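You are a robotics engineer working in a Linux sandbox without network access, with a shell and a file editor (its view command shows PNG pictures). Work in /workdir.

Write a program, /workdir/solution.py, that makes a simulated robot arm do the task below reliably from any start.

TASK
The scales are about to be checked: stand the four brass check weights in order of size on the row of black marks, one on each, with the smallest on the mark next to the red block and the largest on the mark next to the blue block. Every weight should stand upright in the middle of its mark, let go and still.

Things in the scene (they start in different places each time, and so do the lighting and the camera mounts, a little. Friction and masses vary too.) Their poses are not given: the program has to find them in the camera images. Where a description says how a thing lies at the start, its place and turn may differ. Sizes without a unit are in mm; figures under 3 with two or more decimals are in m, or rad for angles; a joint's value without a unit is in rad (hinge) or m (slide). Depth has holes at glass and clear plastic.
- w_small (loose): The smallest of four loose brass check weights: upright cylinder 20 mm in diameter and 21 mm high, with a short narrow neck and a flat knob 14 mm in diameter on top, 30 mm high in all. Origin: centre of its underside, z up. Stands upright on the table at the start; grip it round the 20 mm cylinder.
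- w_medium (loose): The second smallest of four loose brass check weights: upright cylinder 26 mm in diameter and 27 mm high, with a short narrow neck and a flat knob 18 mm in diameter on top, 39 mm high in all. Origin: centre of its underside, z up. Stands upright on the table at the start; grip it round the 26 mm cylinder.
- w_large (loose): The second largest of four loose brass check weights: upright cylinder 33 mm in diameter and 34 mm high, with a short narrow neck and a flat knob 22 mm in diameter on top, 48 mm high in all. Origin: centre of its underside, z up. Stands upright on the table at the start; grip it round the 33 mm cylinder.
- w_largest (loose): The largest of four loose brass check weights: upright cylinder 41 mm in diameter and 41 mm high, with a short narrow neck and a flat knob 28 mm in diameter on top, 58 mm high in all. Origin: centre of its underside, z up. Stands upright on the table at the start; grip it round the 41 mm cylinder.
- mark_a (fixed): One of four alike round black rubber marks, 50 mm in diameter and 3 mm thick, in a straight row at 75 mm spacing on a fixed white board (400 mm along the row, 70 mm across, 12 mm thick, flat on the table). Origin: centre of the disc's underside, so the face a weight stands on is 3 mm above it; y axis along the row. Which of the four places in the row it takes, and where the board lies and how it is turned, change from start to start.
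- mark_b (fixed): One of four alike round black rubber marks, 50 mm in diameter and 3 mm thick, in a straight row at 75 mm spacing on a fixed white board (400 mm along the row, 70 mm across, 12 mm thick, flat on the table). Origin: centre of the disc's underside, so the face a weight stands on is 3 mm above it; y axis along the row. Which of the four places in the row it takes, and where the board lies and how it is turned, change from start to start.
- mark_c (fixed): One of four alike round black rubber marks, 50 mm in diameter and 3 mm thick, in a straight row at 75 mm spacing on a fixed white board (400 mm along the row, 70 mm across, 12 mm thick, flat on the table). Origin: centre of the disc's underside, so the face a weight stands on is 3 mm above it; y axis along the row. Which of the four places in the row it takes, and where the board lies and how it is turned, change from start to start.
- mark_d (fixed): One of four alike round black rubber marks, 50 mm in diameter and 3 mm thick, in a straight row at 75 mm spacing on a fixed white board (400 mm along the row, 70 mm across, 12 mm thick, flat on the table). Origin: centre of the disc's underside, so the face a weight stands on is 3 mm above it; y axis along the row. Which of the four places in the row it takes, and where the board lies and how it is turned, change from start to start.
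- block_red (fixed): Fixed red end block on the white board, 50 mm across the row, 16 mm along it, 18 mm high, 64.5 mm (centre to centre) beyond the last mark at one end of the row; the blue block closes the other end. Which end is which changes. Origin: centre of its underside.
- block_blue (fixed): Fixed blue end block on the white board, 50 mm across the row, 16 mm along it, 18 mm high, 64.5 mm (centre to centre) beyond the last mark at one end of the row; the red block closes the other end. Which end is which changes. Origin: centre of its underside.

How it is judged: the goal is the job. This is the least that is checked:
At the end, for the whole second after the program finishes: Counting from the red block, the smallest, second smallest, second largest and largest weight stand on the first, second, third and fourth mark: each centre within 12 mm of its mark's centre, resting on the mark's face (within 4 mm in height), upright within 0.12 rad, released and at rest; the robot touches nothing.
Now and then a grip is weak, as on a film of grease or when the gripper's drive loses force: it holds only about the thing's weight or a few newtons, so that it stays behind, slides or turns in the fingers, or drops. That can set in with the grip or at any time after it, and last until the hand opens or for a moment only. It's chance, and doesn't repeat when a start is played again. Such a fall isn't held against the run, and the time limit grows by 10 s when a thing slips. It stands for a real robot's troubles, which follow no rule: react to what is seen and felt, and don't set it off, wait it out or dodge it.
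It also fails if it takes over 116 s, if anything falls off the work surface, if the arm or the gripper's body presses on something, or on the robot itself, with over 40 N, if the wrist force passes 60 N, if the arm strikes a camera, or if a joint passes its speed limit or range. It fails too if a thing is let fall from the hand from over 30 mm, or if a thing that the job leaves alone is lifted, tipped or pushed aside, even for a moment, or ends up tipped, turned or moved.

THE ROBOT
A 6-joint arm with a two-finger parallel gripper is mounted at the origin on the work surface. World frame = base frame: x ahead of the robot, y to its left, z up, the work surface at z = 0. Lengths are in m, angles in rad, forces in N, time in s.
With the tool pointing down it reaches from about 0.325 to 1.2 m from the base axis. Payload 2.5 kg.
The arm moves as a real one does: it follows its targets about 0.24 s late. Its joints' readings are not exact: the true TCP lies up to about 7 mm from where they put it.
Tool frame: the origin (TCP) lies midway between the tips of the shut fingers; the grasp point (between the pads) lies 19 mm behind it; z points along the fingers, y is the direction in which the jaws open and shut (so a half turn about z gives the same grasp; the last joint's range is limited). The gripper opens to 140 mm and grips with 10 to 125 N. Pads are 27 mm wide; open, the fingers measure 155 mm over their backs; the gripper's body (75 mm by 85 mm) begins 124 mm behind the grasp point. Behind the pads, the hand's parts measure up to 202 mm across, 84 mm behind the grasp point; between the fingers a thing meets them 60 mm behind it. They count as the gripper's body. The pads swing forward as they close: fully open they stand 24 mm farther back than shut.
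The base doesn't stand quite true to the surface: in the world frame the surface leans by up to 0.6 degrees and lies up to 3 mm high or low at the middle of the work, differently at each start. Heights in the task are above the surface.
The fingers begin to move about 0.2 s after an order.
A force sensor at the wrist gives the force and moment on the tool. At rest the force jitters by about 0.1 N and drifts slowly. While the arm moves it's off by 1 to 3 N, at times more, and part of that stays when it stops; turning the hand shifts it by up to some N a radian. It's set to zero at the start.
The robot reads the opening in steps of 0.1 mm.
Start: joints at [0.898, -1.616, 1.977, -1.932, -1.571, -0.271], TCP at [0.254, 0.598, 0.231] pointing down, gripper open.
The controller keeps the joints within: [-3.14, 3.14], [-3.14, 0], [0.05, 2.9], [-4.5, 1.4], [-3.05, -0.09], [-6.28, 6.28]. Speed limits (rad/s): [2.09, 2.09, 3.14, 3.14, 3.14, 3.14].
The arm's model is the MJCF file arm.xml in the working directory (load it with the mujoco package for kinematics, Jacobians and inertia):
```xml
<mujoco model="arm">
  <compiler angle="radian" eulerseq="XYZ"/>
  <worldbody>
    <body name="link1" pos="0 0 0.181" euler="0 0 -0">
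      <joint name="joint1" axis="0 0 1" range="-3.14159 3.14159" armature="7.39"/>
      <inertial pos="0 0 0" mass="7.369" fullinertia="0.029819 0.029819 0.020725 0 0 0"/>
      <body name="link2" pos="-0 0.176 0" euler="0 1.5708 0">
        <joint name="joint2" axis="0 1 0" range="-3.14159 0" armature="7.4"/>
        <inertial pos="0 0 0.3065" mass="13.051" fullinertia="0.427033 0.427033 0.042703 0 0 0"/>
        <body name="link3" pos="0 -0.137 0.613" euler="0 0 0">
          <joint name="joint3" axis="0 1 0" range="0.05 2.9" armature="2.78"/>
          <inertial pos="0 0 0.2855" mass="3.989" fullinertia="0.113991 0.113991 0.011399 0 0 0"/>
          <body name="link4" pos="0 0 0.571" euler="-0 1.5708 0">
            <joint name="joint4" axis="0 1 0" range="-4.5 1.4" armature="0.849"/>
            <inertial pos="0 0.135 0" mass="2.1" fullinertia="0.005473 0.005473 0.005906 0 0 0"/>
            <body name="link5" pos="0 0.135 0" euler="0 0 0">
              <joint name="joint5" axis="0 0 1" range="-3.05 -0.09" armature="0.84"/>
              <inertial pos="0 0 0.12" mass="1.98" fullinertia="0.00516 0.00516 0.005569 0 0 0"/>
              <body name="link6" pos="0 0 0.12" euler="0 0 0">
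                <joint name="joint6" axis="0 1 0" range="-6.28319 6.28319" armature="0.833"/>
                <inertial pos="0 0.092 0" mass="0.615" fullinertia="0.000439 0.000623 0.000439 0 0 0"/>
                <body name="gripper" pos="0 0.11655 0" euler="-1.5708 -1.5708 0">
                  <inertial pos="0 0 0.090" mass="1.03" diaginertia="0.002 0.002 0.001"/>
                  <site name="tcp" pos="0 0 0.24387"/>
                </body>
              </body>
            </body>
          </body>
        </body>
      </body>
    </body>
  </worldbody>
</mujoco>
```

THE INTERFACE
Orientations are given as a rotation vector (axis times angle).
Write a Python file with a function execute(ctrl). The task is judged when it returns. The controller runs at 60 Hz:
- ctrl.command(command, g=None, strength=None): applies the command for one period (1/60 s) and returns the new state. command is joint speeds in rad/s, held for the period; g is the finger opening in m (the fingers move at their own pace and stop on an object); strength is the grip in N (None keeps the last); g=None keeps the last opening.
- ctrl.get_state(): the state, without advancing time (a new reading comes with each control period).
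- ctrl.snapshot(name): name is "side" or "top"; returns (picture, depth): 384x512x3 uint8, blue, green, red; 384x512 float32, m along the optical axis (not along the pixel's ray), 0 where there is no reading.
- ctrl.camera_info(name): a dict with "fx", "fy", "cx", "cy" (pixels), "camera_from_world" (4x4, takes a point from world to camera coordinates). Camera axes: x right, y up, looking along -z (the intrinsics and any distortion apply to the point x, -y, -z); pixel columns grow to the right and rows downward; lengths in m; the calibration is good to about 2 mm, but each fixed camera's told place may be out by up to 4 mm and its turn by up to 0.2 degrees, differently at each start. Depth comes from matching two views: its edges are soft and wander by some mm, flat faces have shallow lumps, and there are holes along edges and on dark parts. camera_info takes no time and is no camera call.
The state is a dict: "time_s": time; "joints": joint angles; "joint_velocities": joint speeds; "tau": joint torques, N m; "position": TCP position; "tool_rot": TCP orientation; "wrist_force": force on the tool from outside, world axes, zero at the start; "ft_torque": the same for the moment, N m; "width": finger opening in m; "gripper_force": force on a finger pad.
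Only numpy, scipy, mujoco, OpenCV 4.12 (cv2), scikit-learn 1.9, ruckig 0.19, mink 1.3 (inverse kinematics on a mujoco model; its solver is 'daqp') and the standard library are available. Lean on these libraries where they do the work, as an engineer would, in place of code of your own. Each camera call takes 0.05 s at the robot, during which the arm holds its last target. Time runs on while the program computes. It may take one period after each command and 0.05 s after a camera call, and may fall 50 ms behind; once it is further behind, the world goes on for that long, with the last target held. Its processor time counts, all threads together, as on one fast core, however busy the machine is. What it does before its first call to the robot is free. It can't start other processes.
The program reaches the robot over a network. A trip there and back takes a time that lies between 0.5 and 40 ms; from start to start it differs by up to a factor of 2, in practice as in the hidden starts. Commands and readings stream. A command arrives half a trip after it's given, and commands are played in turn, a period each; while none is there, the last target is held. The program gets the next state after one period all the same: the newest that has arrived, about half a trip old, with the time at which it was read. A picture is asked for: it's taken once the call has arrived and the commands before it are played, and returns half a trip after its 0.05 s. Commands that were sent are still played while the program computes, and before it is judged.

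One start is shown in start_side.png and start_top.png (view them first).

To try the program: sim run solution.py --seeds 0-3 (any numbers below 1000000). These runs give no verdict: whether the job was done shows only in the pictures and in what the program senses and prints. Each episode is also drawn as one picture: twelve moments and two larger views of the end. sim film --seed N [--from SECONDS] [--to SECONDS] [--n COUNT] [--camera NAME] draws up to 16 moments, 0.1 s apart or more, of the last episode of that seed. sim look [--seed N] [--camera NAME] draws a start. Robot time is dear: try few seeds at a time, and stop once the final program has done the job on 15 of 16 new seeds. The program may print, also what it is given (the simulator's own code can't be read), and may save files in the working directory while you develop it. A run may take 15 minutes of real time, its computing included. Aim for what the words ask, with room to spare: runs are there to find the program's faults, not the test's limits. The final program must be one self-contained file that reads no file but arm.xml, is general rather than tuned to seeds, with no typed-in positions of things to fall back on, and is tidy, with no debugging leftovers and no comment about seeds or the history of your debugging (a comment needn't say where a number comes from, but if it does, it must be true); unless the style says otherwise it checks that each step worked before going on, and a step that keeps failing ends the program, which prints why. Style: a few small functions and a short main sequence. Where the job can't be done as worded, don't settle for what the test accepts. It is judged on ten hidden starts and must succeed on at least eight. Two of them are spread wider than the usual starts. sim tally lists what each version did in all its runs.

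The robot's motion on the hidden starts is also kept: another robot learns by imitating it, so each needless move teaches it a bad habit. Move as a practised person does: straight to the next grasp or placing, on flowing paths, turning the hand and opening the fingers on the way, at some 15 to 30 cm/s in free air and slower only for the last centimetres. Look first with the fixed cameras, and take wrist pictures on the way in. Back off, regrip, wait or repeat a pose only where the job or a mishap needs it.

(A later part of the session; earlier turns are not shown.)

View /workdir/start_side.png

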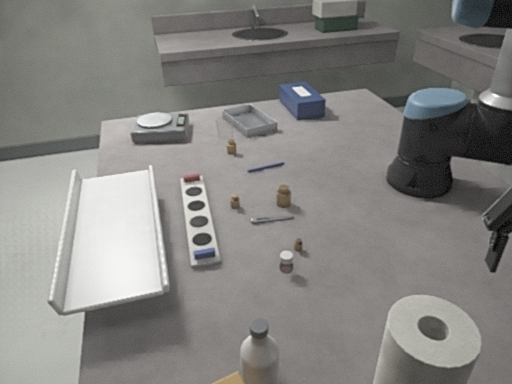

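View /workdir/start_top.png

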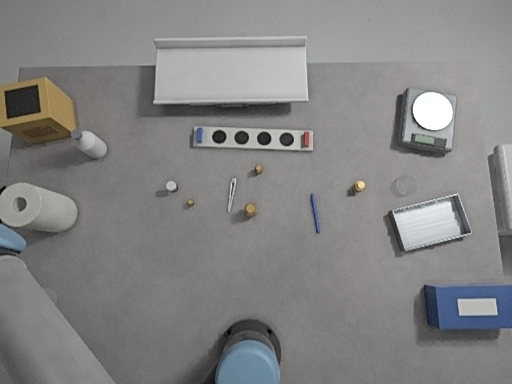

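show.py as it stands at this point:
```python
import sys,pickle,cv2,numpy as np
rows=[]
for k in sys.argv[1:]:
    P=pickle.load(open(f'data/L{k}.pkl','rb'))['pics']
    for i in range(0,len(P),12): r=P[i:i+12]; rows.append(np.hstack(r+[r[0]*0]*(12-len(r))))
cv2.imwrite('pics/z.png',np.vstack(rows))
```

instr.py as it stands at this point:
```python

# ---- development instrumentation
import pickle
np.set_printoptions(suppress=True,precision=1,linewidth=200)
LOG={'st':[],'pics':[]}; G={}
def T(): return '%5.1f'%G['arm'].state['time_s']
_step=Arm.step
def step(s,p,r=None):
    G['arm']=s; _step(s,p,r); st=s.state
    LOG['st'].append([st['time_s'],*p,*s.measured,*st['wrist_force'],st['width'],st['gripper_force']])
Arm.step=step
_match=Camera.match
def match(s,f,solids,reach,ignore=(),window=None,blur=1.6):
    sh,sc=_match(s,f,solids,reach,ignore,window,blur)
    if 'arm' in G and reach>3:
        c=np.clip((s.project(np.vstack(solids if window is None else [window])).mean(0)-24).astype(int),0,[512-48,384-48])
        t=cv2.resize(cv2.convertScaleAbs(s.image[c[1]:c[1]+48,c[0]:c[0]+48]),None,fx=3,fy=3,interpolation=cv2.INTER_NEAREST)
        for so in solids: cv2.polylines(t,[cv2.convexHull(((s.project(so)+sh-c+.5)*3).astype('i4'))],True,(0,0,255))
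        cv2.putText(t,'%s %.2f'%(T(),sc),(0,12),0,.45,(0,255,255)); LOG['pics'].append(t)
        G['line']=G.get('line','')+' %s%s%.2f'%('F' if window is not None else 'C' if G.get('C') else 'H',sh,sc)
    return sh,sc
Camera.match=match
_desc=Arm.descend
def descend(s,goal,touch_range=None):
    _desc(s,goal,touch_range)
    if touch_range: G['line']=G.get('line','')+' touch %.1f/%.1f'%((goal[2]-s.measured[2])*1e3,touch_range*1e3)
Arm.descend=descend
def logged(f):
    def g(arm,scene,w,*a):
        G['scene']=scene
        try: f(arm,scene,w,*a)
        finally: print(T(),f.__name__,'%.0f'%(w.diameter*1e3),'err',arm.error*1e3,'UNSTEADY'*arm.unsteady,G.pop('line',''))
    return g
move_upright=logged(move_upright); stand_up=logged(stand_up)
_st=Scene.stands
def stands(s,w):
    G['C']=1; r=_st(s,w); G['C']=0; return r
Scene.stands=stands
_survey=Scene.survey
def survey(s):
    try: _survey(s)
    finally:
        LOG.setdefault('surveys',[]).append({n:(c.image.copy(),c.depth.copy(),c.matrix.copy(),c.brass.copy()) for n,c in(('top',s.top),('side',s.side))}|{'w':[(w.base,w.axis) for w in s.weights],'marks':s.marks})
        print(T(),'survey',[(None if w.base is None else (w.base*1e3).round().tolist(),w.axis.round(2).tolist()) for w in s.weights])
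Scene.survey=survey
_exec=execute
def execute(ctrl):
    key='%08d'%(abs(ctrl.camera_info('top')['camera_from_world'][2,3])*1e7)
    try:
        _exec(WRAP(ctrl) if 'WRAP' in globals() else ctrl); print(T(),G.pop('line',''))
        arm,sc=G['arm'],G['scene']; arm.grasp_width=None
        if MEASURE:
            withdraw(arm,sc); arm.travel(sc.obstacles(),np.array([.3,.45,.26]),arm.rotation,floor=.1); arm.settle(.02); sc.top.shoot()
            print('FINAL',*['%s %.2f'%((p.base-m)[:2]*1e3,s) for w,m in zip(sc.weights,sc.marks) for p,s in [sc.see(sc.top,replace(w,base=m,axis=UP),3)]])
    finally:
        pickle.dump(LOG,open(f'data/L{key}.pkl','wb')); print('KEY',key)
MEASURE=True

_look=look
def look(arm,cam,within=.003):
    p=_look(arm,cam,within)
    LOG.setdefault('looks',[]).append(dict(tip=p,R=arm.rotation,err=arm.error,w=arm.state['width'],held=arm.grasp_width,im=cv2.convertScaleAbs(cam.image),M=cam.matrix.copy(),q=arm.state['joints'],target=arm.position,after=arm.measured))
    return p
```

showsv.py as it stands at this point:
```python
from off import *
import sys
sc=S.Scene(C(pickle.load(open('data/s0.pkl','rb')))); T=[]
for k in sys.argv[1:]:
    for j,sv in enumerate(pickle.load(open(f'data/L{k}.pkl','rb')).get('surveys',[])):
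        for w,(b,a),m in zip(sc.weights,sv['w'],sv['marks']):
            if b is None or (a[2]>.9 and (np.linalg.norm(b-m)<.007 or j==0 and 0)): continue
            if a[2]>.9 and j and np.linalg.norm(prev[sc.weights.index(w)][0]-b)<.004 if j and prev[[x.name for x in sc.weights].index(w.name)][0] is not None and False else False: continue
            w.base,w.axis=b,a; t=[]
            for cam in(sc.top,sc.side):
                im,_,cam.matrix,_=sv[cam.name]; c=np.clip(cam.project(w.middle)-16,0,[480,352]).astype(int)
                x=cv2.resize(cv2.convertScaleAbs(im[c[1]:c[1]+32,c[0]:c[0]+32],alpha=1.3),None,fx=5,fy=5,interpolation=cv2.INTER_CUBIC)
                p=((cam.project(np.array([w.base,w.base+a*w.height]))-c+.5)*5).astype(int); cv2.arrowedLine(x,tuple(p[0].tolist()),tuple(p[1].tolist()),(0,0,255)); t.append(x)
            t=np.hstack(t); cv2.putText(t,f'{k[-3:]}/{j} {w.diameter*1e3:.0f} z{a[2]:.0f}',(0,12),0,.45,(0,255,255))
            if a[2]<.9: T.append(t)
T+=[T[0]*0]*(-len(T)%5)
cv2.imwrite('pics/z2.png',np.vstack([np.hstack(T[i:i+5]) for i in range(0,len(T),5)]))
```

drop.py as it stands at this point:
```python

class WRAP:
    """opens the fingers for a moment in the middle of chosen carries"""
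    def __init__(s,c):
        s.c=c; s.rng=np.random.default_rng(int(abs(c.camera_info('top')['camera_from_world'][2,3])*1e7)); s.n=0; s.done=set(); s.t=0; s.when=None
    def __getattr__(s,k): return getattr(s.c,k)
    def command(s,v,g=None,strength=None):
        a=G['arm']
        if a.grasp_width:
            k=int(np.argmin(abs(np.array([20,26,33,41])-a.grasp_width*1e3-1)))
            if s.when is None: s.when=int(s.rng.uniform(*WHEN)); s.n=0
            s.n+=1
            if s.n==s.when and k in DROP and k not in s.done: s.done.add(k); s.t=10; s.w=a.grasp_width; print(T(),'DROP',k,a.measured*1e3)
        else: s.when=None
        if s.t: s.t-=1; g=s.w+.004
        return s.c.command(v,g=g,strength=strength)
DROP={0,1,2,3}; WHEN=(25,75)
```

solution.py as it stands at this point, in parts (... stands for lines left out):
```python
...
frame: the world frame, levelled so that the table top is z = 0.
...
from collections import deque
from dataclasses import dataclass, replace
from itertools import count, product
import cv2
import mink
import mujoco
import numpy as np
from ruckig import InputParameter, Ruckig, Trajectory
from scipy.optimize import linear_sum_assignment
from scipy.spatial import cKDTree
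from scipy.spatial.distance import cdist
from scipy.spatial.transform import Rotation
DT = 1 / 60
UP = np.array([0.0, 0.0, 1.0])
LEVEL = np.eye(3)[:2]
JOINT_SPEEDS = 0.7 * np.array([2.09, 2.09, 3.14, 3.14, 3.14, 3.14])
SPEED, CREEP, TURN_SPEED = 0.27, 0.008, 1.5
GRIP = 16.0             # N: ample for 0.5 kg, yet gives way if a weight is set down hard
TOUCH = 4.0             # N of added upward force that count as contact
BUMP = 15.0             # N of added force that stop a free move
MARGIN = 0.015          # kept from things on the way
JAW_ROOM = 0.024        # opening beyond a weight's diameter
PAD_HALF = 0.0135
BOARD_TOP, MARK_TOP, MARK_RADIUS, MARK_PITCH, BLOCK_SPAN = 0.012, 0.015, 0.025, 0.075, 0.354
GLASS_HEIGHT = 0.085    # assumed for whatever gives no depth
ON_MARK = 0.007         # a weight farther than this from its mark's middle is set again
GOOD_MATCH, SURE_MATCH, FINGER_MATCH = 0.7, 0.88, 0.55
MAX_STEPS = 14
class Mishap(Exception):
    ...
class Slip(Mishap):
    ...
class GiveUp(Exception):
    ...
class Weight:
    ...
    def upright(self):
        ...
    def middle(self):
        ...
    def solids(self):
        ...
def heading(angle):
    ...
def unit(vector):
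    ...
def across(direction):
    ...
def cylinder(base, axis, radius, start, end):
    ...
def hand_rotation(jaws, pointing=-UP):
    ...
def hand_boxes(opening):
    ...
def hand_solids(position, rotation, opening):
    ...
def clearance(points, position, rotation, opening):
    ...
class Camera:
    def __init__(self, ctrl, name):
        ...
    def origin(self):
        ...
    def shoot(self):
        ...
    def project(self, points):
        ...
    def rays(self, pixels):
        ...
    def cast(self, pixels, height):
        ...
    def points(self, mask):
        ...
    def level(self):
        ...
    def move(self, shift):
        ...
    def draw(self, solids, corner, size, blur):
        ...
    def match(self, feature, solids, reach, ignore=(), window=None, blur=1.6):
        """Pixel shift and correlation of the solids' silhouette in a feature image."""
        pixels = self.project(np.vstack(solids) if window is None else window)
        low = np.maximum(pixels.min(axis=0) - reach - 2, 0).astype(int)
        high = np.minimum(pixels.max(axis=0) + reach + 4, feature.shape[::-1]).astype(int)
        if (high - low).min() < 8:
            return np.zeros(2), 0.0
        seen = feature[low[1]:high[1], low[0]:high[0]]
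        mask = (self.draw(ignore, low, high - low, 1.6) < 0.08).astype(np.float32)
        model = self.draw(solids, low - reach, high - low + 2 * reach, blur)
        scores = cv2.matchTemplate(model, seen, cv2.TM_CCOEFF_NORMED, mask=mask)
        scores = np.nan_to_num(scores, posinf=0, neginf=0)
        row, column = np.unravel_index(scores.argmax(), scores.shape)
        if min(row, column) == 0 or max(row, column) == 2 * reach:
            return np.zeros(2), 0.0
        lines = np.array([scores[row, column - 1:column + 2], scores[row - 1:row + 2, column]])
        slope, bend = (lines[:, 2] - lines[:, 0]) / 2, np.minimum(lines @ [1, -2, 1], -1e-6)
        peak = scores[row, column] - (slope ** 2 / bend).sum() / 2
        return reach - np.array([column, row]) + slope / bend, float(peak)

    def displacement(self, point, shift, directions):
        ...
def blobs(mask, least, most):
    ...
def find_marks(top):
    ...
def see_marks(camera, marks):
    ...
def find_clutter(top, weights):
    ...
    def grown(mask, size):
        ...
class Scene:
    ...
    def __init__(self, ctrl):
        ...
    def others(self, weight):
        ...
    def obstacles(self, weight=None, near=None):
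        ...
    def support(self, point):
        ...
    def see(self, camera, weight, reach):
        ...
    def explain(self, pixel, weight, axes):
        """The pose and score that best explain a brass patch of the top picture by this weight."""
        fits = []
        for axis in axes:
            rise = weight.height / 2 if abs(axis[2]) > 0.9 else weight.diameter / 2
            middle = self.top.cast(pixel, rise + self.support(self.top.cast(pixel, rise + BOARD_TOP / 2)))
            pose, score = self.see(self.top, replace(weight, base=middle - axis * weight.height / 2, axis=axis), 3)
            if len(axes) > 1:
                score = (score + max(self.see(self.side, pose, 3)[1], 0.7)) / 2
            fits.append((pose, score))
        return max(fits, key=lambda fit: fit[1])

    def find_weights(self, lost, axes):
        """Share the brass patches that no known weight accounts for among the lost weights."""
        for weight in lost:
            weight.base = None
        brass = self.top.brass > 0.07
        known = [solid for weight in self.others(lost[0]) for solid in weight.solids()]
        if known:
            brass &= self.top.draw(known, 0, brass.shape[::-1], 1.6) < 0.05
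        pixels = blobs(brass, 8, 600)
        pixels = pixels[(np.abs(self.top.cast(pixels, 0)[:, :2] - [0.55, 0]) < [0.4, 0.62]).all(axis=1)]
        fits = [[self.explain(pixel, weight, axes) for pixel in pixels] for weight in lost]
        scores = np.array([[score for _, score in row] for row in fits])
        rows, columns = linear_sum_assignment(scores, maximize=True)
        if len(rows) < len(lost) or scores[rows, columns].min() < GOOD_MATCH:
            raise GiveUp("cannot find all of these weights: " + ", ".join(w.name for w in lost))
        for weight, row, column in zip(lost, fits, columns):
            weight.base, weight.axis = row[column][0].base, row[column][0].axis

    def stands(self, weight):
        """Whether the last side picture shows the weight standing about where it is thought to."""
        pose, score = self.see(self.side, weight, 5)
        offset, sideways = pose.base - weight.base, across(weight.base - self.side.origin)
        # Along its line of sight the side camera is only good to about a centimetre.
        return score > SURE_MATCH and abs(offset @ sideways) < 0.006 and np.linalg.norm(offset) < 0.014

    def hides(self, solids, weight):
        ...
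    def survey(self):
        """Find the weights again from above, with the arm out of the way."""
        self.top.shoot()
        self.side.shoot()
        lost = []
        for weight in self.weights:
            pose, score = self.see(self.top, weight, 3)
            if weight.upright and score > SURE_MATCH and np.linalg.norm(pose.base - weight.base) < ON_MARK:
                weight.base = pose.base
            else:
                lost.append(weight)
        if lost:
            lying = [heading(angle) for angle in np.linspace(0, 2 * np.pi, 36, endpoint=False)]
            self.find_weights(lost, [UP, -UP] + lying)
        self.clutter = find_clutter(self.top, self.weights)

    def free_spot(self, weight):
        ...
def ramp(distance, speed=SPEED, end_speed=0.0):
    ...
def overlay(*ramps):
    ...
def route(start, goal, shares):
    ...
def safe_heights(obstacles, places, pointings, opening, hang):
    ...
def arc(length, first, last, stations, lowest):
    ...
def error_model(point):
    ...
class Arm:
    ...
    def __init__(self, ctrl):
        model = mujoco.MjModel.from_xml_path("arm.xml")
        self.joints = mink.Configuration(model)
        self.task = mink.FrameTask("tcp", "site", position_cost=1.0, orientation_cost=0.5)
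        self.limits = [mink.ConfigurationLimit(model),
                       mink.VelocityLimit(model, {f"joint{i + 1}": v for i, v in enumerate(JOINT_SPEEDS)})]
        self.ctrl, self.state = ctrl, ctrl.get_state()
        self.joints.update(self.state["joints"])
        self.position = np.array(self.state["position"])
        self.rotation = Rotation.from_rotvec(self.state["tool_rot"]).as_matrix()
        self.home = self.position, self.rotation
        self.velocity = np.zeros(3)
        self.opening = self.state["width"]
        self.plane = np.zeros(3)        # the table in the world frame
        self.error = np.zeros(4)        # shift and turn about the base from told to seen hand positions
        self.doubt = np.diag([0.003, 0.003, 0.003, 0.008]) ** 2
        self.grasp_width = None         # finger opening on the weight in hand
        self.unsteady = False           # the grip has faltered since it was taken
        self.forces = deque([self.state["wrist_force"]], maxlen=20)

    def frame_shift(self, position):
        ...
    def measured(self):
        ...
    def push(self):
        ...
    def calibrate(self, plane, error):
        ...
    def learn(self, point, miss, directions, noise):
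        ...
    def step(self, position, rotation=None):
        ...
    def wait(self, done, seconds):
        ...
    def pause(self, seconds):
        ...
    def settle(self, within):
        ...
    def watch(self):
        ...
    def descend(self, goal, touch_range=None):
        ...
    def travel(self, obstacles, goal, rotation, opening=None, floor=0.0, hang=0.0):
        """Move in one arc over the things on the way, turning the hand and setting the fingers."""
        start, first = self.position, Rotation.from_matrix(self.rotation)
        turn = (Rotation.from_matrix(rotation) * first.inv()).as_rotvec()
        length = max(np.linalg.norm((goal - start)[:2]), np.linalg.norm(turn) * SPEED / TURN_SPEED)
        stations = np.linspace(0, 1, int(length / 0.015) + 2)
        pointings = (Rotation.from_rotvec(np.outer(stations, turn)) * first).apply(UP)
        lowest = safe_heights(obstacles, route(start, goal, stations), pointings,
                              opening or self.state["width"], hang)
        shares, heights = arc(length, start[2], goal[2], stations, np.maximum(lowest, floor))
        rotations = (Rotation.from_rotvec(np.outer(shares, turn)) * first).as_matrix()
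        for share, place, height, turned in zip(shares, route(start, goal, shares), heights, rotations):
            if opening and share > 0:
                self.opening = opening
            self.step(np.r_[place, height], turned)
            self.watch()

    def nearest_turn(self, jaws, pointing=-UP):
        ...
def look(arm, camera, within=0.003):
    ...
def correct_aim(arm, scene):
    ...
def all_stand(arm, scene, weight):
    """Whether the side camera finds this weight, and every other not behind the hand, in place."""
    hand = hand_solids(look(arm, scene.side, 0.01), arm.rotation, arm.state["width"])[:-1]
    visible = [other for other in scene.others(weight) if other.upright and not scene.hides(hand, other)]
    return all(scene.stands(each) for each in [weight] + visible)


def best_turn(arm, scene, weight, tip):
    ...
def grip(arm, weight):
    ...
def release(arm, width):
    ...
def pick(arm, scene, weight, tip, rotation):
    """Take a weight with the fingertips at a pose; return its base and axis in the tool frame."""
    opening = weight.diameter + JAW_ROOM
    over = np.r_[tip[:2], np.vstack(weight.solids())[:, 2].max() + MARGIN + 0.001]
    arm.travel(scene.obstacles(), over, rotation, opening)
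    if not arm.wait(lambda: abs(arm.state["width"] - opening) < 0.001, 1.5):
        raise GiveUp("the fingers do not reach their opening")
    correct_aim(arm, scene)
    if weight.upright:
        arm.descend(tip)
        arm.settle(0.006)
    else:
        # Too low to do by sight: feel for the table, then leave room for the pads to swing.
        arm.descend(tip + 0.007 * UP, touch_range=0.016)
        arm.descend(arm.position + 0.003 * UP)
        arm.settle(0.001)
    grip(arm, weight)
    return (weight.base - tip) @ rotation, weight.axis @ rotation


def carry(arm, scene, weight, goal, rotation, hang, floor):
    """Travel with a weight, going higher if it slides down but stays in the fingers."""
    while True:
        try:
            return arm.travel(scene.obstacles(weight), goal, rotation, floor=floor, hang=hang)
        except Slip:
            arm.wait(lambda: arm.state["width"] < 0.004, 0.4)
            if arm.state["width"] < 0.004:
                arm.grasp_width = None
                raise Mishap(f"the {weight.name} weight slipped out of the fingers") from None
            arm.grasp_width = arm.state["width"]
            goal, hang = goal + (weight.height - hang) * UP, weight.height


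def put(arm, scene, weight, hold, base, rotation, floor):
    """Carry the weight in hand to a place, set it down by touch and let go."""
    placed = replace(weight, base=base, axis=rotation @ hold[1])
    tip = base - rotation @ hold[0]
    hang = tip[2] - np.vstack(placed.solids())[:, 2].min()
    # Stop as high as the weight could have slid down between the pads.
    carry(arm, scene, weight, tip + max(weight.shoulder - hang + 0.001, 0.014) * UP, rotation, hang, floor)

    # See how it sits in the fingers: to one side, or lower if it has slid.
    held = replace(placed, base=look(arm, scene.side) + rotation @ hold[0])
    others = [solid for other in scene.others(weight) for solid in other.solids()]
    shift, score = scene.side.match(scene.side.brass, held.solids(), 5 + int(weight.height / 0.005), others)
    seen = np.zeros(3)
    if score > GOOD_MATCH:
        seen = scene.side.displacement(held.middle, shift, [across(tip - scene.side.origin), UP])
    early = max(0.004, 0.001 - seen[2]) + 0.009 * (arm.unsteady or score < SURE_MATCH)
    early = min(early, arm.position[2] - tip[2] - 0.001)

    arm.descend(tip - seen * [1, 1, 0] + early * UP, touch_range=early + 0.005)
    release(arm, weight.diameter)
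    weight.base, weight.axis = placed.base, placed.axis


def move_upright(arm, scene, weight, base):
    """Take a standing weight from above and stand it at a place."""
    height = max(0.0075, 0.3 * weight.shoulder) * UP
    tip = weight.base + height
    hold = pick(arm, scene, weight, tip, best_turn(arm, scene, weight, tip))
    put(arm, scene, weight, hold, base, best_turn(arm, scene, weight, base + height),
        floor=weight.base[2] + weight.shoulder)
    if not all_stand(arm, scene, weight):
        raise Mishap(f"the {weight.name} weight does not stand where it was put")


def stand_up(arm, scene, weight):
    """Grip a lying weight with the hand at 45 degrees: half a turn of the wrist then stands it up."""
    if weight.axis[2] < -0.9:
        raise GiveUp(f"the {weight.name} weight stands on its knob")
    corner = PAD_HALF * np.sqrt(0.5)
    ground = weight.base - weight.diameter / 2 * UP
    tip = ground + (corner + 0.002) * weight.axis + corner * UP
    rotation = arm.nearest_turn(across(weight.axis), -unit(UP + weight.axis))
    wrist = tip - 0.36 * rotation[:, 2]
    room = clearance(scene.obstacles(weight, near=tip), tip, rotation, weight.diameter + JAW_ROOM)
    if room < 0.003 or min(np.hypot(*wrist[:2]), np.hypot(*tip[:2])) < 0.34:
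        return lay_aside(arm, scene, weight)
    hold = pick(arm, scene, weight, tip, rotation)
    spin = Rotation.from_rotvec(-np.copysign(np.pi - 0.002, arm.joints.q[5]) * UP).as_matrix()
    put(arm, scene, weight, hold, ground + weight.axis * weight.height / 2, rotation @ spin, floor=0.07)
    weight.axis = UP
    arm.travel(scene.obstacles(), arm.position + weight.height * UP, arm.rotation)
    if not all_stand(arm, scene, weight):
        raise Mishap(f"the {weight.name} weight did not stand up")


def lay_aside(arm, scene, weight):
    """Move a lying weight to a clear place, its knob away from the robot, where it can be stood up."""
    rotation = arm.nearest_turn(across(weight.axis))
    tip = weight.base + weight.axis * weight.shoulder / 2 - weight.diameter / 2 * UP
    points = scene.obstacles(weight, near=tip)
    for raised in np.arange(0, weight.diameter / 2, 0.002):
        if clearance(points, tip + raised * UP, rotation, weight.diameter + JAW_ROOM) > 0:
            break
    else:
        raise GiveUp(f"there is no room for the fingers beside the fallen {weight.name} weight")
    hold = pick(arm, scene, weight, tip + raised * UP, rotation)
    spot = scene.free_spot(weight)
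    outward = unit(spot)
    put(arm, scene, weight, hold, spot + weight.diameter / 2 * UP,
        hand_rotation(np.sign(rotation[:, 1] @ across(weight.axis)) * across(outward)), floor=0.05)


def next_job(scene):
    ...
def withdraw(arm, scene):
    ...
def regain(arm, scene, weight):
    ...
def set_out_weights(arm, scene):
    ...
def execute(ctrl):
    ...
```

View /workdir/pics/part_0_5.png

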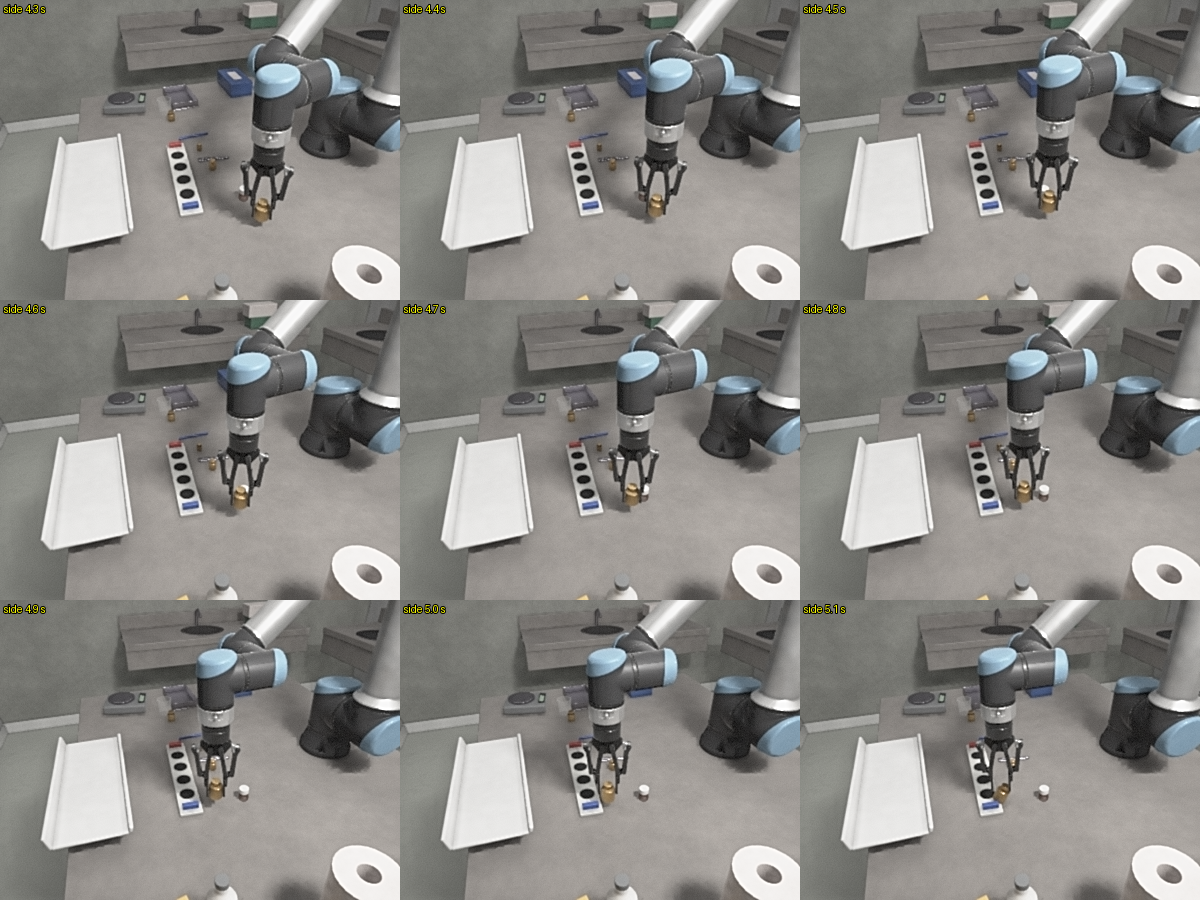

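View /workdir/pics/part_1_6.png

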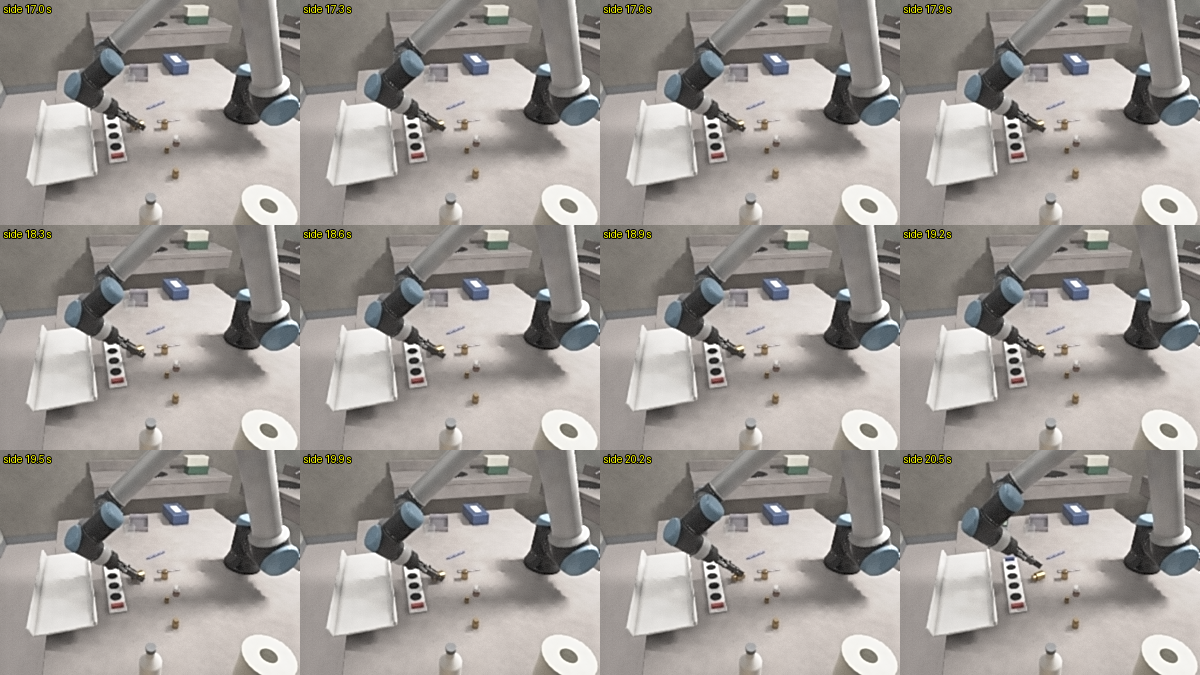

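```bash
cd /workdir; rm data/L10917153.pkl; cat > ed.py <<'E'
class Ed:
    def __init__(s,f): s.f=f; s.s=open(f).read()
    def rep(s,a,b):
        assert a in s.s,a
        s.s=s.s.replace(a,b)
    def between(s,a,b,new):
        i=s.s.index(a); j=s.s.index(b,i); s.s=s.s[:i]+new+s.s[j:]
    def save(s): open(s.f,'w').write(s.s)
E
python - <<'E'
from ed import Ed
e=Ed('solution.py')
e.rep('''        shares, heights = arc(length, start[2], goal[2], stations, np.maximum(lowest, floor))
''','''        to_end = np.minimum(stations, 1 - stations) * length
        lowest = np.maximum(lowest, floor - np.maximum(0.04 - to_end, 0))
        shares, heights = arc(length, start[2], goal[2], stations, lowest)
''')
e.rep("def carry(arm, scene, weight, goal, rotation, hang, floor):","def carry(arm, scene, weight, goal, rotation, hang):")
e.rep('''    while True:
        try:
            return arm.travel''','''    # High enough that a dropped weight cannot jam between the board and the fingertips.
    floor = MARK_TOP + np.hypot(weight.height, weight.diameter)
    while True:
        try:
            return arm.travel''')
e.rep("def put(arm, scene, weight, hold, base, rotation, floor):","def put(arm, scene, weight, hold, base, rotation):")
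e.rep("rotation, hang, floor)","rotation, hang)")
e.rep(",\n        floor=weight.base[2] + weight.shoulder)",")")
e.rep(", floor=0.07)",")"); e.rep(", floor=0.05)",")")
e.rep("touch_range=0.016","touch_range=0.018")
e.rep("0.003, 0.008]","0.003, 0.01]")
e.rep('''        row, column = np.unravel_index(scores.argmax(), scores.shape)
        if min(row, column) == 0 or max(row, column) == 2 * reach:
            return np.zeros(2), 0.0
''','''        row, column = np.add(np.unravel_index(scores[1:-1, 1:-1].argmax(), (2 * reach - 1,) * 2), 1)
''')
e.rep('''        peak = scores[row, column] - (slope ** 2 / bend).sum() / 2
        return reach - np.array([column, row]) + slope / bend, float(peak)''','''        step = np.clip(-slope / bend, -0.5, 0.5)
        peak = scores[row, column] + (slope * step + bend * step ** 2 / 2).sum()
        return reach - np.array([column, row]) - step, float(peak)''')
e.between("    def stands(self","    def hides",'''    def stands(self, weight, slack):
        """Whether the side picture shows the weight in place, give or take a slack along the line of sight."""
        pose, score = self.see(self.side, weight, 5)
        offset, sideways = pose.base - weight.base, across(weight.base - self.side.origin)
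        return score > SURE_MATCH and abs(offset @ sideways) < 0.006 and np.linalg.norm(offset) < slack

''')
e.rep("    return all(scene.stands(each) for each in [weight] + visible)","    # Weights in the row cover each other, which leaves their distance from the camera vague.\n    return scene.stands(weight, 0.012) and all(scene.stands(other, np.inf) for other in visible)")
e.rep('''    weight.axis = UP
    arm.travel(scene.obstacles(), arm.position + weight.height * UP, arm.rotation)
''','''    weight.axis = UP
    withdraw(arm, scene)
    look(arm, scene.side, 0.01)
    weight.base = scene.see(scene.side, weight, 5)[0].base
''')
e.rep('''    weight.base = scene.see(scene.side, weight, 5)[0].base
    if not all_stand(arm, scene, weight):
        raise Mishap(f"the {weight.name} weight did not stand up")
''','''    seen, score = scene.see(scene.side, weight, 5)
    if score < 0.95 or np.linalg.norm(seen.base - weight.base) > 0.012:
        weight.base = None
        raise Mishap(f"the {weight.name} weight did not stand up")
    weight.base = seen.base
'''.replace("        weight.base = None\n",""))
e.rep("self.see(self.top, weight, 3)","self.see(self.top, weight, 4)")
e.rep("axis=axis), 3)","axis=axis), 4)").rep if False else None
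e.save()
e=Ed('instr.py')
e.rep("def stands(s,w):\n    G['C']=1; r=_st(s,w)","def stands(s,w,k):\n    G['C']=1; r=_st(s,w,k)")
e.rep("(c.image.copy(),c.depth.copy(),c.matrix.copy(),c.brass.copy())","(c.image.astype('f2'),None,c.matrix.copy(),None)")
e.rep("if 'arm' in G and reach>3","if 'arm' in G and reach>4")
e.between("_look=look","\0" if False else "    return p\n","")
e.rep("\n    return p\n","\n")
e.save()
E
sed -i 's/im\[c\[1\]:c\[1\]+32,c\[0\]:c\[0\]+32\]/im[c[1]:c[1]+32,c[0]:c[0]+32].astype("f4")/' showsv.py; tail -5 instr.py; sed -i 's/WHEN=(25,75)/WHEN=(45,85)/' drop.py
cat solution.py instr.py drop.py > dev.py; timeout 900 sim run dev.py --seeds 5,8,9 | tee out.txt; K=$(awk '/^ *KEY/{print $2}' out.txt); python show.py $K; python showsv.py $K
```

```text
            print('FINAL',*['%s %.2f'%((p.base-m)[:2]*1e3,s) for w,m in zip(sc.weights,sc.marks) for p,s in [sc.see(sc.top,replace(w,base=m,axis=UP),3)]])
    finally:
        pickle.dump(LOG,open(f'data/L{key}.pkl','wb')); print('KEY',key)
MEASURE=True

seed 5: stopped at 28.25 s: the force at the wrist passed 60 N (28.25 s, 0.55 s of it while the program computed)
  peaks (forces smoothed over 0.04 s; joint_speed as a share of its limit): {'wrist_N': 61.29, 'joint_speed': 0.53}
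  printed:
      5.0 DROP 3 [518.3 216.2  97. ]
      5.7 move_upright 41 err [-2.5 -0.7  2.   6.2] UNSTEADY  F[ 2.7 -1.1]0.85
    5.7 s: the hand bumped into something
     11.0 survey [([480.0, -117.0, -0.0], [0.0, 0.0, 1.0]), ([467.0, 17.0, 0.0], [0.0, 0.0, 1.0]), ([534.0, -399.0, 0.0], [0.0, 0.0, 1.0]), ([534.0, 169.0, 20.0], [-1.0, 0.0, 0.0])]
     22.1 stand_up 41 err [-4.1 -0.7  1.8  4. ]   touch 8.2/71.3 C[-4.5  4.5]0.07 F[ 0.6 -0.6]0.73 touch 8.0/18.0 H[-3.2  3.5]0.96 touch 9.6/17.1
     27.1 stand_up 41 err [-5.5 -3.1  3.8  4.2] UNSTEADY  F[ 0.8 -5.5]0.76 touch 6.2/18.0 H[-1.6 15.5]0.89 touch -3.1/46.0
     28.2 stand_up 41 err [-6.5 -5.   5.3  4.2] UNSTEADY  F[ 0.7 -5.5]0.70 touch -34.7/18.0
    KEY 10836986
seed 8: ran (72.5 s, 1.59 s of it while the program computed)
  peaks (forces smoothed over 0.04 s; joint_speed as a share of its limit): {'wrist_N': 39.68, 'joint_speed': 0.52}
  printed:
      6.9 DROP 3 [ 506.6 -210.2   93.5]
      7.6 move_upright 41 err [ 1.1 -1.4  2.1 -4.1] UNSTEADY  F[-0.3 -1.4]0.78
    7.6 s: the largest weight slipped out of the fingers
     11.4 survey [([430.0, 182.0, -0.0], [0.0, 0.0, 1.0]), ([457.0, 65.0, 0.0], [0.0, 0.0, 1.0]), ([406.0, -181.0, 0.0], [0.0, 0.0, 1.0]), ([552.0, -92.0, 20.0], [-0.98, 0.17, 0.0])]
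     25.7 stand_up 41 err [-1.6 -2.1  4.   6.9]   C[-4.5 -4.5]0.17 F[1.4 0. ]0.85 touch 15.7/18.0 H[-0.5 -1.4]0.79 touch 16.0/18.0
     37.9 stand_up 41 err [-0.6 -1.8  2.5  3.6]   F[-0.9  1. ]0.76 touch 11.8/18.0 H[ 1.1 -3.9]0.78 touch 14.9/18.0 H[-0.1  0.3]0.98
     44.4 move_upright 41 err [-0.4 -1.5  2.   3.5]   F[-0.2  1. ]0.71 H[0.6 1. ]0.96 touch 4.0/9.5 C[0.6 1.3]0.96 C[-0.3 -0.6]0.93 C[ 0.2 -1.1]0.96 C[ 0.2 -0.7]0.98
     49.1 DROP 2 [540.1 -58.3  89.7]
     50.2 move_upright 33 err [-0.3 -2.   2.3  4.3] UNSTEADY  F[-0.2 -0.6]0.84 H[1.8 7.7]0.96 touch -3.1/28.8 C[ 2.3 -1.9]0.98
    50.2 s: the second largest weight does not stand where it was put
     54.1 survey [([430.0, 182.0, -0.0], [0.0, 0.0, 1.0]), ([457.0, 66.0, 0.0], [0.0, 0.0, 1.0]), ([582.0, -16.0, 15.0], [0.0, 0.0, 1.0]), ([598.0, -83.0, 15.0], [0.0, 0.0, 1.0])]
     62.0 move_upright 33 err [-0.8 -2.7  2.7  7. ]   C[ 2.3 -1.8]0.98 F[ 0.6 -0. ]0.74 H[ 0.2 -0.7]0.97 touch 3.9/9.0 C[ 0.1 -0.2]0.96 C[-0.4 -0.6]0.93 C[ 0.3 -1.2]0.96
     65.9 move_upright 26 err [-0.9 -2.8  3.4  9. ] UNSTEADY  F[ 0.4 -0.6]0.80
    65.9 s: the second smallest weight slipped out of the fingers
     69.3 survey [([430.0, 182.0, -0.0], [0.0, 0.0, 1.0]), ([472.0, 61.0, 39.0], [-0.0, -0.0, -1.0]), ([588.0, -12.0, 15.0], [0.0, 0.0, 1.0]), ([598.0, -83.0, 15.0], [0.0, 0.0, 1.0])]
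     69.3 stand_up 26 err [-0.9 -2.8  3.4  9. ] UNSTEADY  C[-4.5 -1. ]0.89
    Stopped: the second smallest weight stands on its knob.
     69.3 
    FINAL [9.  7.4] 0.03 [ 7.5 -8.6] -0.03 [-1.  -0.3] 0.98 [1.5 3.5] 0.99
    KEY 10897702
seed 9: stopped at 30.55 s: the force at the wrist passed 60 N (30.55 s, 0.94 s of it while the program computed)
  peaks (forces smoothed over 0.04 s; joint_speed as a share of its limit): {'wrist_N': 61.51, 'joint_speed': 0.36}
  printed:
      7.3 DROP 3 [ 381.5 -317.4   92.6]
      7.9 move_upright 41 err [ 3.5 -0.5 -1.4 12.7] UNSTEADY  F[-2.1  1.2]0.70
    7.9 s: the largest weight slipped out of the fingers
     11.6 survey [([504.0, 98.0, -0.0], [0.0, 0.0, 1.0]), ([465.0, -51.0, 0.0], [0.0, 0.0, 1.0]), ([523.0, 155.0, 0.0], [0.0, 0.0, 1.0]), ([436.0, -249.0, -0.0], [0.0, 0.0, 1.0])]
     18.7 move_upright 41 err [ 4.  -0.5 -1.6 11.7] UNSTEADY  C[-4.5  4.5]-0.06 F[-0.2  0.1]0.92
    18.7 s: the largest weight slipped out of the fingers
     25.8 move_upright 41 err [ 4.1 -0.3 -1.9 12. ]   C[-1.3  0.1]0.98 C[0.4 0.1]0.99 C[ 0.4 -0.7]0.98 C[ 0.7 -1.8]0.99 F[-0.1  0.3]0.90 H[0.9 0.3]0.98 touch 4.0/9.0 C[-0.2  0.4]0.98 C[0.4 0.2]0.99 C[ 0.5 -0.8]0.99 C[ 0.7 -1.8]0.99
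     30.1 DROP 2 [625.8  79.1 107.5]
     30.5 move_upright 33 err [ 3.7 -0.9 -1.7 12.7] UNSTEADY  F[ 0.2 -0.7]0.85
    KEY 10932963
seed 5 drawn, picture: /workdir/pics/film_28_5.png
seed 8 drawn, picture: /workdir/pics/film_28_8.png
seed 9 drawn, picture: /workdir/pics/film_28_9.png
3 run
Traceback (most recent call last):
  File "/workdir/showsv.py", line 8, in <module>
    if a[2]>.9 and j and np.linalg.norm(prev[sc.weights.index(w)][0]-b)<.004 if j and prev[[x.name for x in sc.weights].index(w.name)][0] is not None and False else False: continue
                                                                                      ^^^^
NameError: name 'prev' is not defined
```

```bash
cd /workdir; sed -i '/prev\[sc/d' showsv.py; python showsv.py 10836986 10897702 10932963; python -c "
import pickle,numpy as np
np.set_printoptions(suppress=True,precision=2,linewidth=200)
for k,a,b,st in (('10932963',30.25,31,1),('10836986',5.15,5.5,1),('10836986',26.0,28.3,6),('10897702',64.5,65.7,4)):
  A=np.array(pickle.load(open(f'data/L{k}.pkl','rb'))['st']); A[:,1:7]*=1e3; A[:,10]*=1e3
  print(A[(A[:,0]>a)&(A[:,0]<b)][::st])"; sim film --seed 9 --from 30.2 --to 30.55 --n 4 --camera side; sim film --seed 5 --from 5 --to 28 --n 16 --camera side
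```

View /workdir/pics/z.png

View /workdir/pics/z2.png

```text
[[ 30.27 680.47  37.17  57.46 663.69  50.47  93.38   2.97  -0.59  -1.12  31.97  15.78]
 [ 30.28 680.47  37.17  55.77 665.62  48.98  91.26   2.8   -0.73  -1.5   32.94   3.21]
 [ 30.3  680.47  37.17  54.34 667.39  47.61  89.05   3.91  -0.93   0.3   35.1    0.  ]
 [ 30.32 680.47  37.17  53.16 669.01  46.37  86.8    3.67  -1.03   0.12  35.75   0.  ]
 [ 30.33 680.47  37.17  52.22 670.49  45.23  84.52   3.32  -0.59  -0.82  35.96   0.  ]
 [ 30.35 680.47  37.17  51.49 671.8   44.21  82.19   3.32  -1.43  -0.97  36.07   0.  ]
 [ 30.37 680.47  37.17  50.94 672.93  43.31  79.83   2.59  -1.08  -1.33  36.07   0.  ]
 [ 30.38 680.47  37.17  50.54 673.95  42.51  77.5    2.82  -1.7   -0.6   36.07   0.  ]
 [ 30.4  680.47  37.17  50.28 674.81  41.81  75.18   1.84  -2.26  -0.78  36.07   0.  ]
 [ 30.42 680.47  37.17  50.12 675.56  41.2   72.92   1.61  -2.09  -0.73  36.07   0.  ]
 [ 30.43 680.47  37.17  50.03 676.22  40.65  70.75   0.12  -2.01   0.23  36.07   0.  ]
 [ 30.45 680.47  37.17  50.   676.77  40.18  68.67   1.02  -1.45  -0.31  35.21   0.  ]
 [ 30.47 680.47  37.17  50.   677.26  39.77  66.73   0.59  -0.98  -1.16  32.08   0.  ]
 [ 30.48 680.47  37.17  50.   677.78  39.45  64.95  -0.98   6.83  41.37  28.3   24.36]
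 [ 30.5  680.47  37.17  50.   679.16  39.12  64.1    6.55   6.53  58.58  24.3   27.96]
 [ 30.52 680.47  37.17  50.   681.07  38.68  63.99   7.49   6.34  64.36  20.2   31.31]
 [ 30.53 680.47  37.17  50.   682.76  38.26  63.81   7.72   6.48  74.86  16.09  39.35]]
[[  5.16 583.3  143.04  66.04 545.4  186.41  91.07   3.36  -0.11  -3.06  40.07  16.21]
 [  5.17 584.7  141.5   64.29 548.31 183.17  89.8    1.69  -0.97  -3.08  40.07  16.2 ]
 [  5.19 585.91 140.16  62.7  551.19 180.01  88.45   2.19  -0.74  -4.5   40.07  16.2 ]
 [  5.21 586.93 139.03  61.32 553.99 176.89  86.97   1.1   -1.63  -3.53  40.07  16.2 ]
 [  5.22 587.77 138.1   60.15 556.73 173.83  85.42   0.65  -1.29  -4.47  40.07  16.2 ]
 [  5.24 588.44 137.35  59.21 559.37 170.86  83.79  -0.81  -0.82   0.07  42.34   0.  ]
 [  5.26 588.97 136.77  58.48 562.02 168.    82.2    1.39  -0.72   0.72  43.63   0.  ]
 [  5.28 589.36 136.33  57.93 564.58 165.22  80.57   0.97  -0.45  -0.18  43.96   0.  ]
 [  5.29 589.65 136.02  57.54 566.99 162.57  78.91   0.34  -0.76  -0.24  44.17   0.  ]
 [  5.31 589.83 135.81  57.28 569.25 160.05  77.23   1.81  -1.64  -0.55  44.17   0.  ]
 [  5.33 589.95 135.68  57.12 571.36 157.66  75.54   2.2   -0.28  -0.3   44.17   0.  ]
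 [  5.34 590.01 135.62  57.03 573.31 155.43  73.88   1.06   0.96  -1.98  44.17   0.  ]
 [  5.36 590.03 135.59  57.   575.11 153.34  72.27  -7.63   4.08  17.39  44.17   9.33]
 [  5.38 575.11 153.34  75.27 576.61 151.53  70.68  -5.73   2.24  -2.68  44.17   0.  ]
 [  5.39 575.11 153.34  75.27 578.13 149.72  69.23  -4.93   4.57  10.42  44.17   6.5 ]
 [  5.41 575.11 153.34  75.27 579.35 148.18  67.83  -3.43   2.16   1.21  42.01   1.35]
 [  5.42 575.11 153.34  75.27 580.57 146.7   66.58  -0.75  -0.72  -0.29  38.34   0.74]
 [  5.44 575.11 153.34  75.27 581.73 145.34  65.46  -2.17  -0.08  -0.36  34.34   1.15]
 [  5.46 575.11 153.34  75.27 582.57 144.42  64.74 -29.83   3.47  47.64  31.    23.13]
 [  5.47 575.11 153.34  75.27 582.94 144.15  64.59 -22.74   4.97  47.99  31.    21.7 ]
 [  5.49 575.11 153.34  75.27 583.02 144.35  64.94 -23.13   4.1   47.06  29.48  21.16]]
[[ 26.01 479.11 327.77  16.98 479.   327.75   4.77   0.74  -3.01  -1.89  40.18  16.02]
 [ 26.11 479.11 327.77  29.32 478.83 327.69   7.76   0.13  -2.78  -1.58  40.07  15.83]
 [ 26.21 479.11 327.77  38.86 478.85 327.69  14.8   -0.6   -2.85  -1.27  39.96  15.83]
 [ 26.31 479.11 327.77  41.88 479.06 327.77  24.31   0.36  -2.54   0.22  39.64  15.69]
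 [ 26.41 479.11 327.77  42.   479.89 328.07  33.29   0.54  -2.96  13.27  34.67  16.27]
 [ 26.51 479.11 327.77  42.   481.1  328.44  39.39  -0.01  -2.45  28.57  25.16  20.37]
 [ 26.68 479.1  327.78  43.71 483.41 329.14  44.69   1.28  -2.24  41.69   0.11  20.9 ]
 [ 26.77 479.1  327.78  43.71 482.41 328.82  44.9    1.18  -2.37  29.38  -0.    14.75]
 [ 26.88 479.1  327.78  43.71 481.48 328.59  44.99   3.98  -1.71  19.41   5.83   9.84]
 [ 26.98 479.1  327.78  43.71 480.01 328.08  44.16   0.11  -3.04  -0.39  30.67   0.  ]
 [ 27.07 479.1  327.78  43.71 479.14 327.81  43.62   0.62  -2.93  -0.07  55.73   0.  ]
 [ 27.18 479.1  327.78  44.27 479.1  327.8   43.65   0.4   -2.92   0.06  65.02   0.  ]
 [ 27.27 479.1  327.78  48.77 479.09 327.8   43.73   0.41  -2.58  -0.24  65.02   0.  ]
 [ 27.38 479.11 327.78  54.73 479.01 327.77  44.77   0.29  -2.54  -0.9   65.02   0.  ]
 [ 27.48 479.11 327.77  56.96 479.02 327.77  47.98   1.15  -2.46  -0.27  65.02   0.  ]
 [ 27.57 479.11 327.77  57.   479.14 327.8   52.04   0.43  -2.89   0.34  65.02   0.  ]
 [ 27.75 478.1  325.94  58.47 478.16 325.96  57.33   0.26  -3.     0.49  65.02   0.  ]
 [ 27.85 478.74 327.11  56.16 478.13 325.96  58.01   0.17  -2.98  -0.22  65.02   0.  ]
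 [ 27.95 479.11 327.77  47.43 478.25 326.19  57.94   0.34  -2.9    0.3   65.02   0.  ]
 [ 28.05 479.11 327.77  35.58 478.77 326.9   55.51  -0.49  -2.45   1.95  65.02   0.  ]
 [ 28.15 479.11 327.77  23.61 479.11 327.44  49.06   0.21  -2.66   0.79  65.02   0.  ]]
[[ 64.51 457.18  65.61   8.1  457.2   65.61  16.44   1.01  -0.29  -0.43  50.     0.  ]
 [ 64.58 457.18  65.61   8.1  457.12  65.63  12.98   0.3   -0.05  -0.44  50.     0.  ]
 [ 64.64 457.18  65.61   8.1  457.11  65.64  10.9    0.13  -0.58   0.    50.     0.  ]
 [ 64.71 457.18  65.61   8.1  457.11  65.63   9.66   0.62  -0.24   0.1   50.     0.  ]
 [ 64.78 457.18  65.61   8.1  457.14  65.62   8.96   0.56   0.2    0.1   50.     0.  ]
 [ 64.84 457.18  65.61   8.1  457.15  65.62   8.58   0.42   0.11   0.12  47.3    0.  ]
 [ 64.91 457.18  65.61   8.1  457.16  65.62   8.37   0.41   0.01   0.07  40.72   0.  ]
 [ 64.97 457.18  65.61   8.1  457.18  65.62   8.25   0.32  -0.03   0.46  34.13   0.  ]
 [ 65.04 457.18  65.61   8.1  457.18  65.62   8.18   0.32   0.06   0.34  27.43   0.  ]
 [ 65.11 457.18  65.61   8.1  457.3   65.6    8.25  -0.99   0.27   4.11  24.84  15.71]
 [ 65.17 457.18  65.61   8.22 457.31  65.59   8.25  -1.31   0.5    4.55  24.84  15.73]
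 [ 65.24 457.18  65.61   9.62 457.33  65.59   8.26  -1.45   0.21   4.91  24.84  15.75]
 [ 65.31 457.3   65.61  13.99 457.31  65.6    8.25   0.7   -0.03   0.85  24.84  15.62]
 [ 65.38 458.74  65.58  22.32 457.09  65.64   8.44   0.32  -0.02  -1.83  25.06  12.76]
 [ 65.44 463.24  65.49  33.41 457.    65.66   9.69   0.58   0.18  -1.74  25.27   9.35]
 [ 65.51 471.99  65.31  45.56 457.24  65.72  12.88   0.21  -0.12  -1.8   25.27   8.5 ]
 [ 65.58 485.06  65.05  57.08 458.59  65.69  18.52  -0.09   0.5   -1.67  25.16   6.85]
 [ 65.64 501.32  64.73  66.25 462.12  65.59  26.44  -0.77  -0.6   -0.04  25.06   3.37]]
picture: /workdir/pics/part_2_9.png
picture: /workdir/pics/part_3_5.png
```

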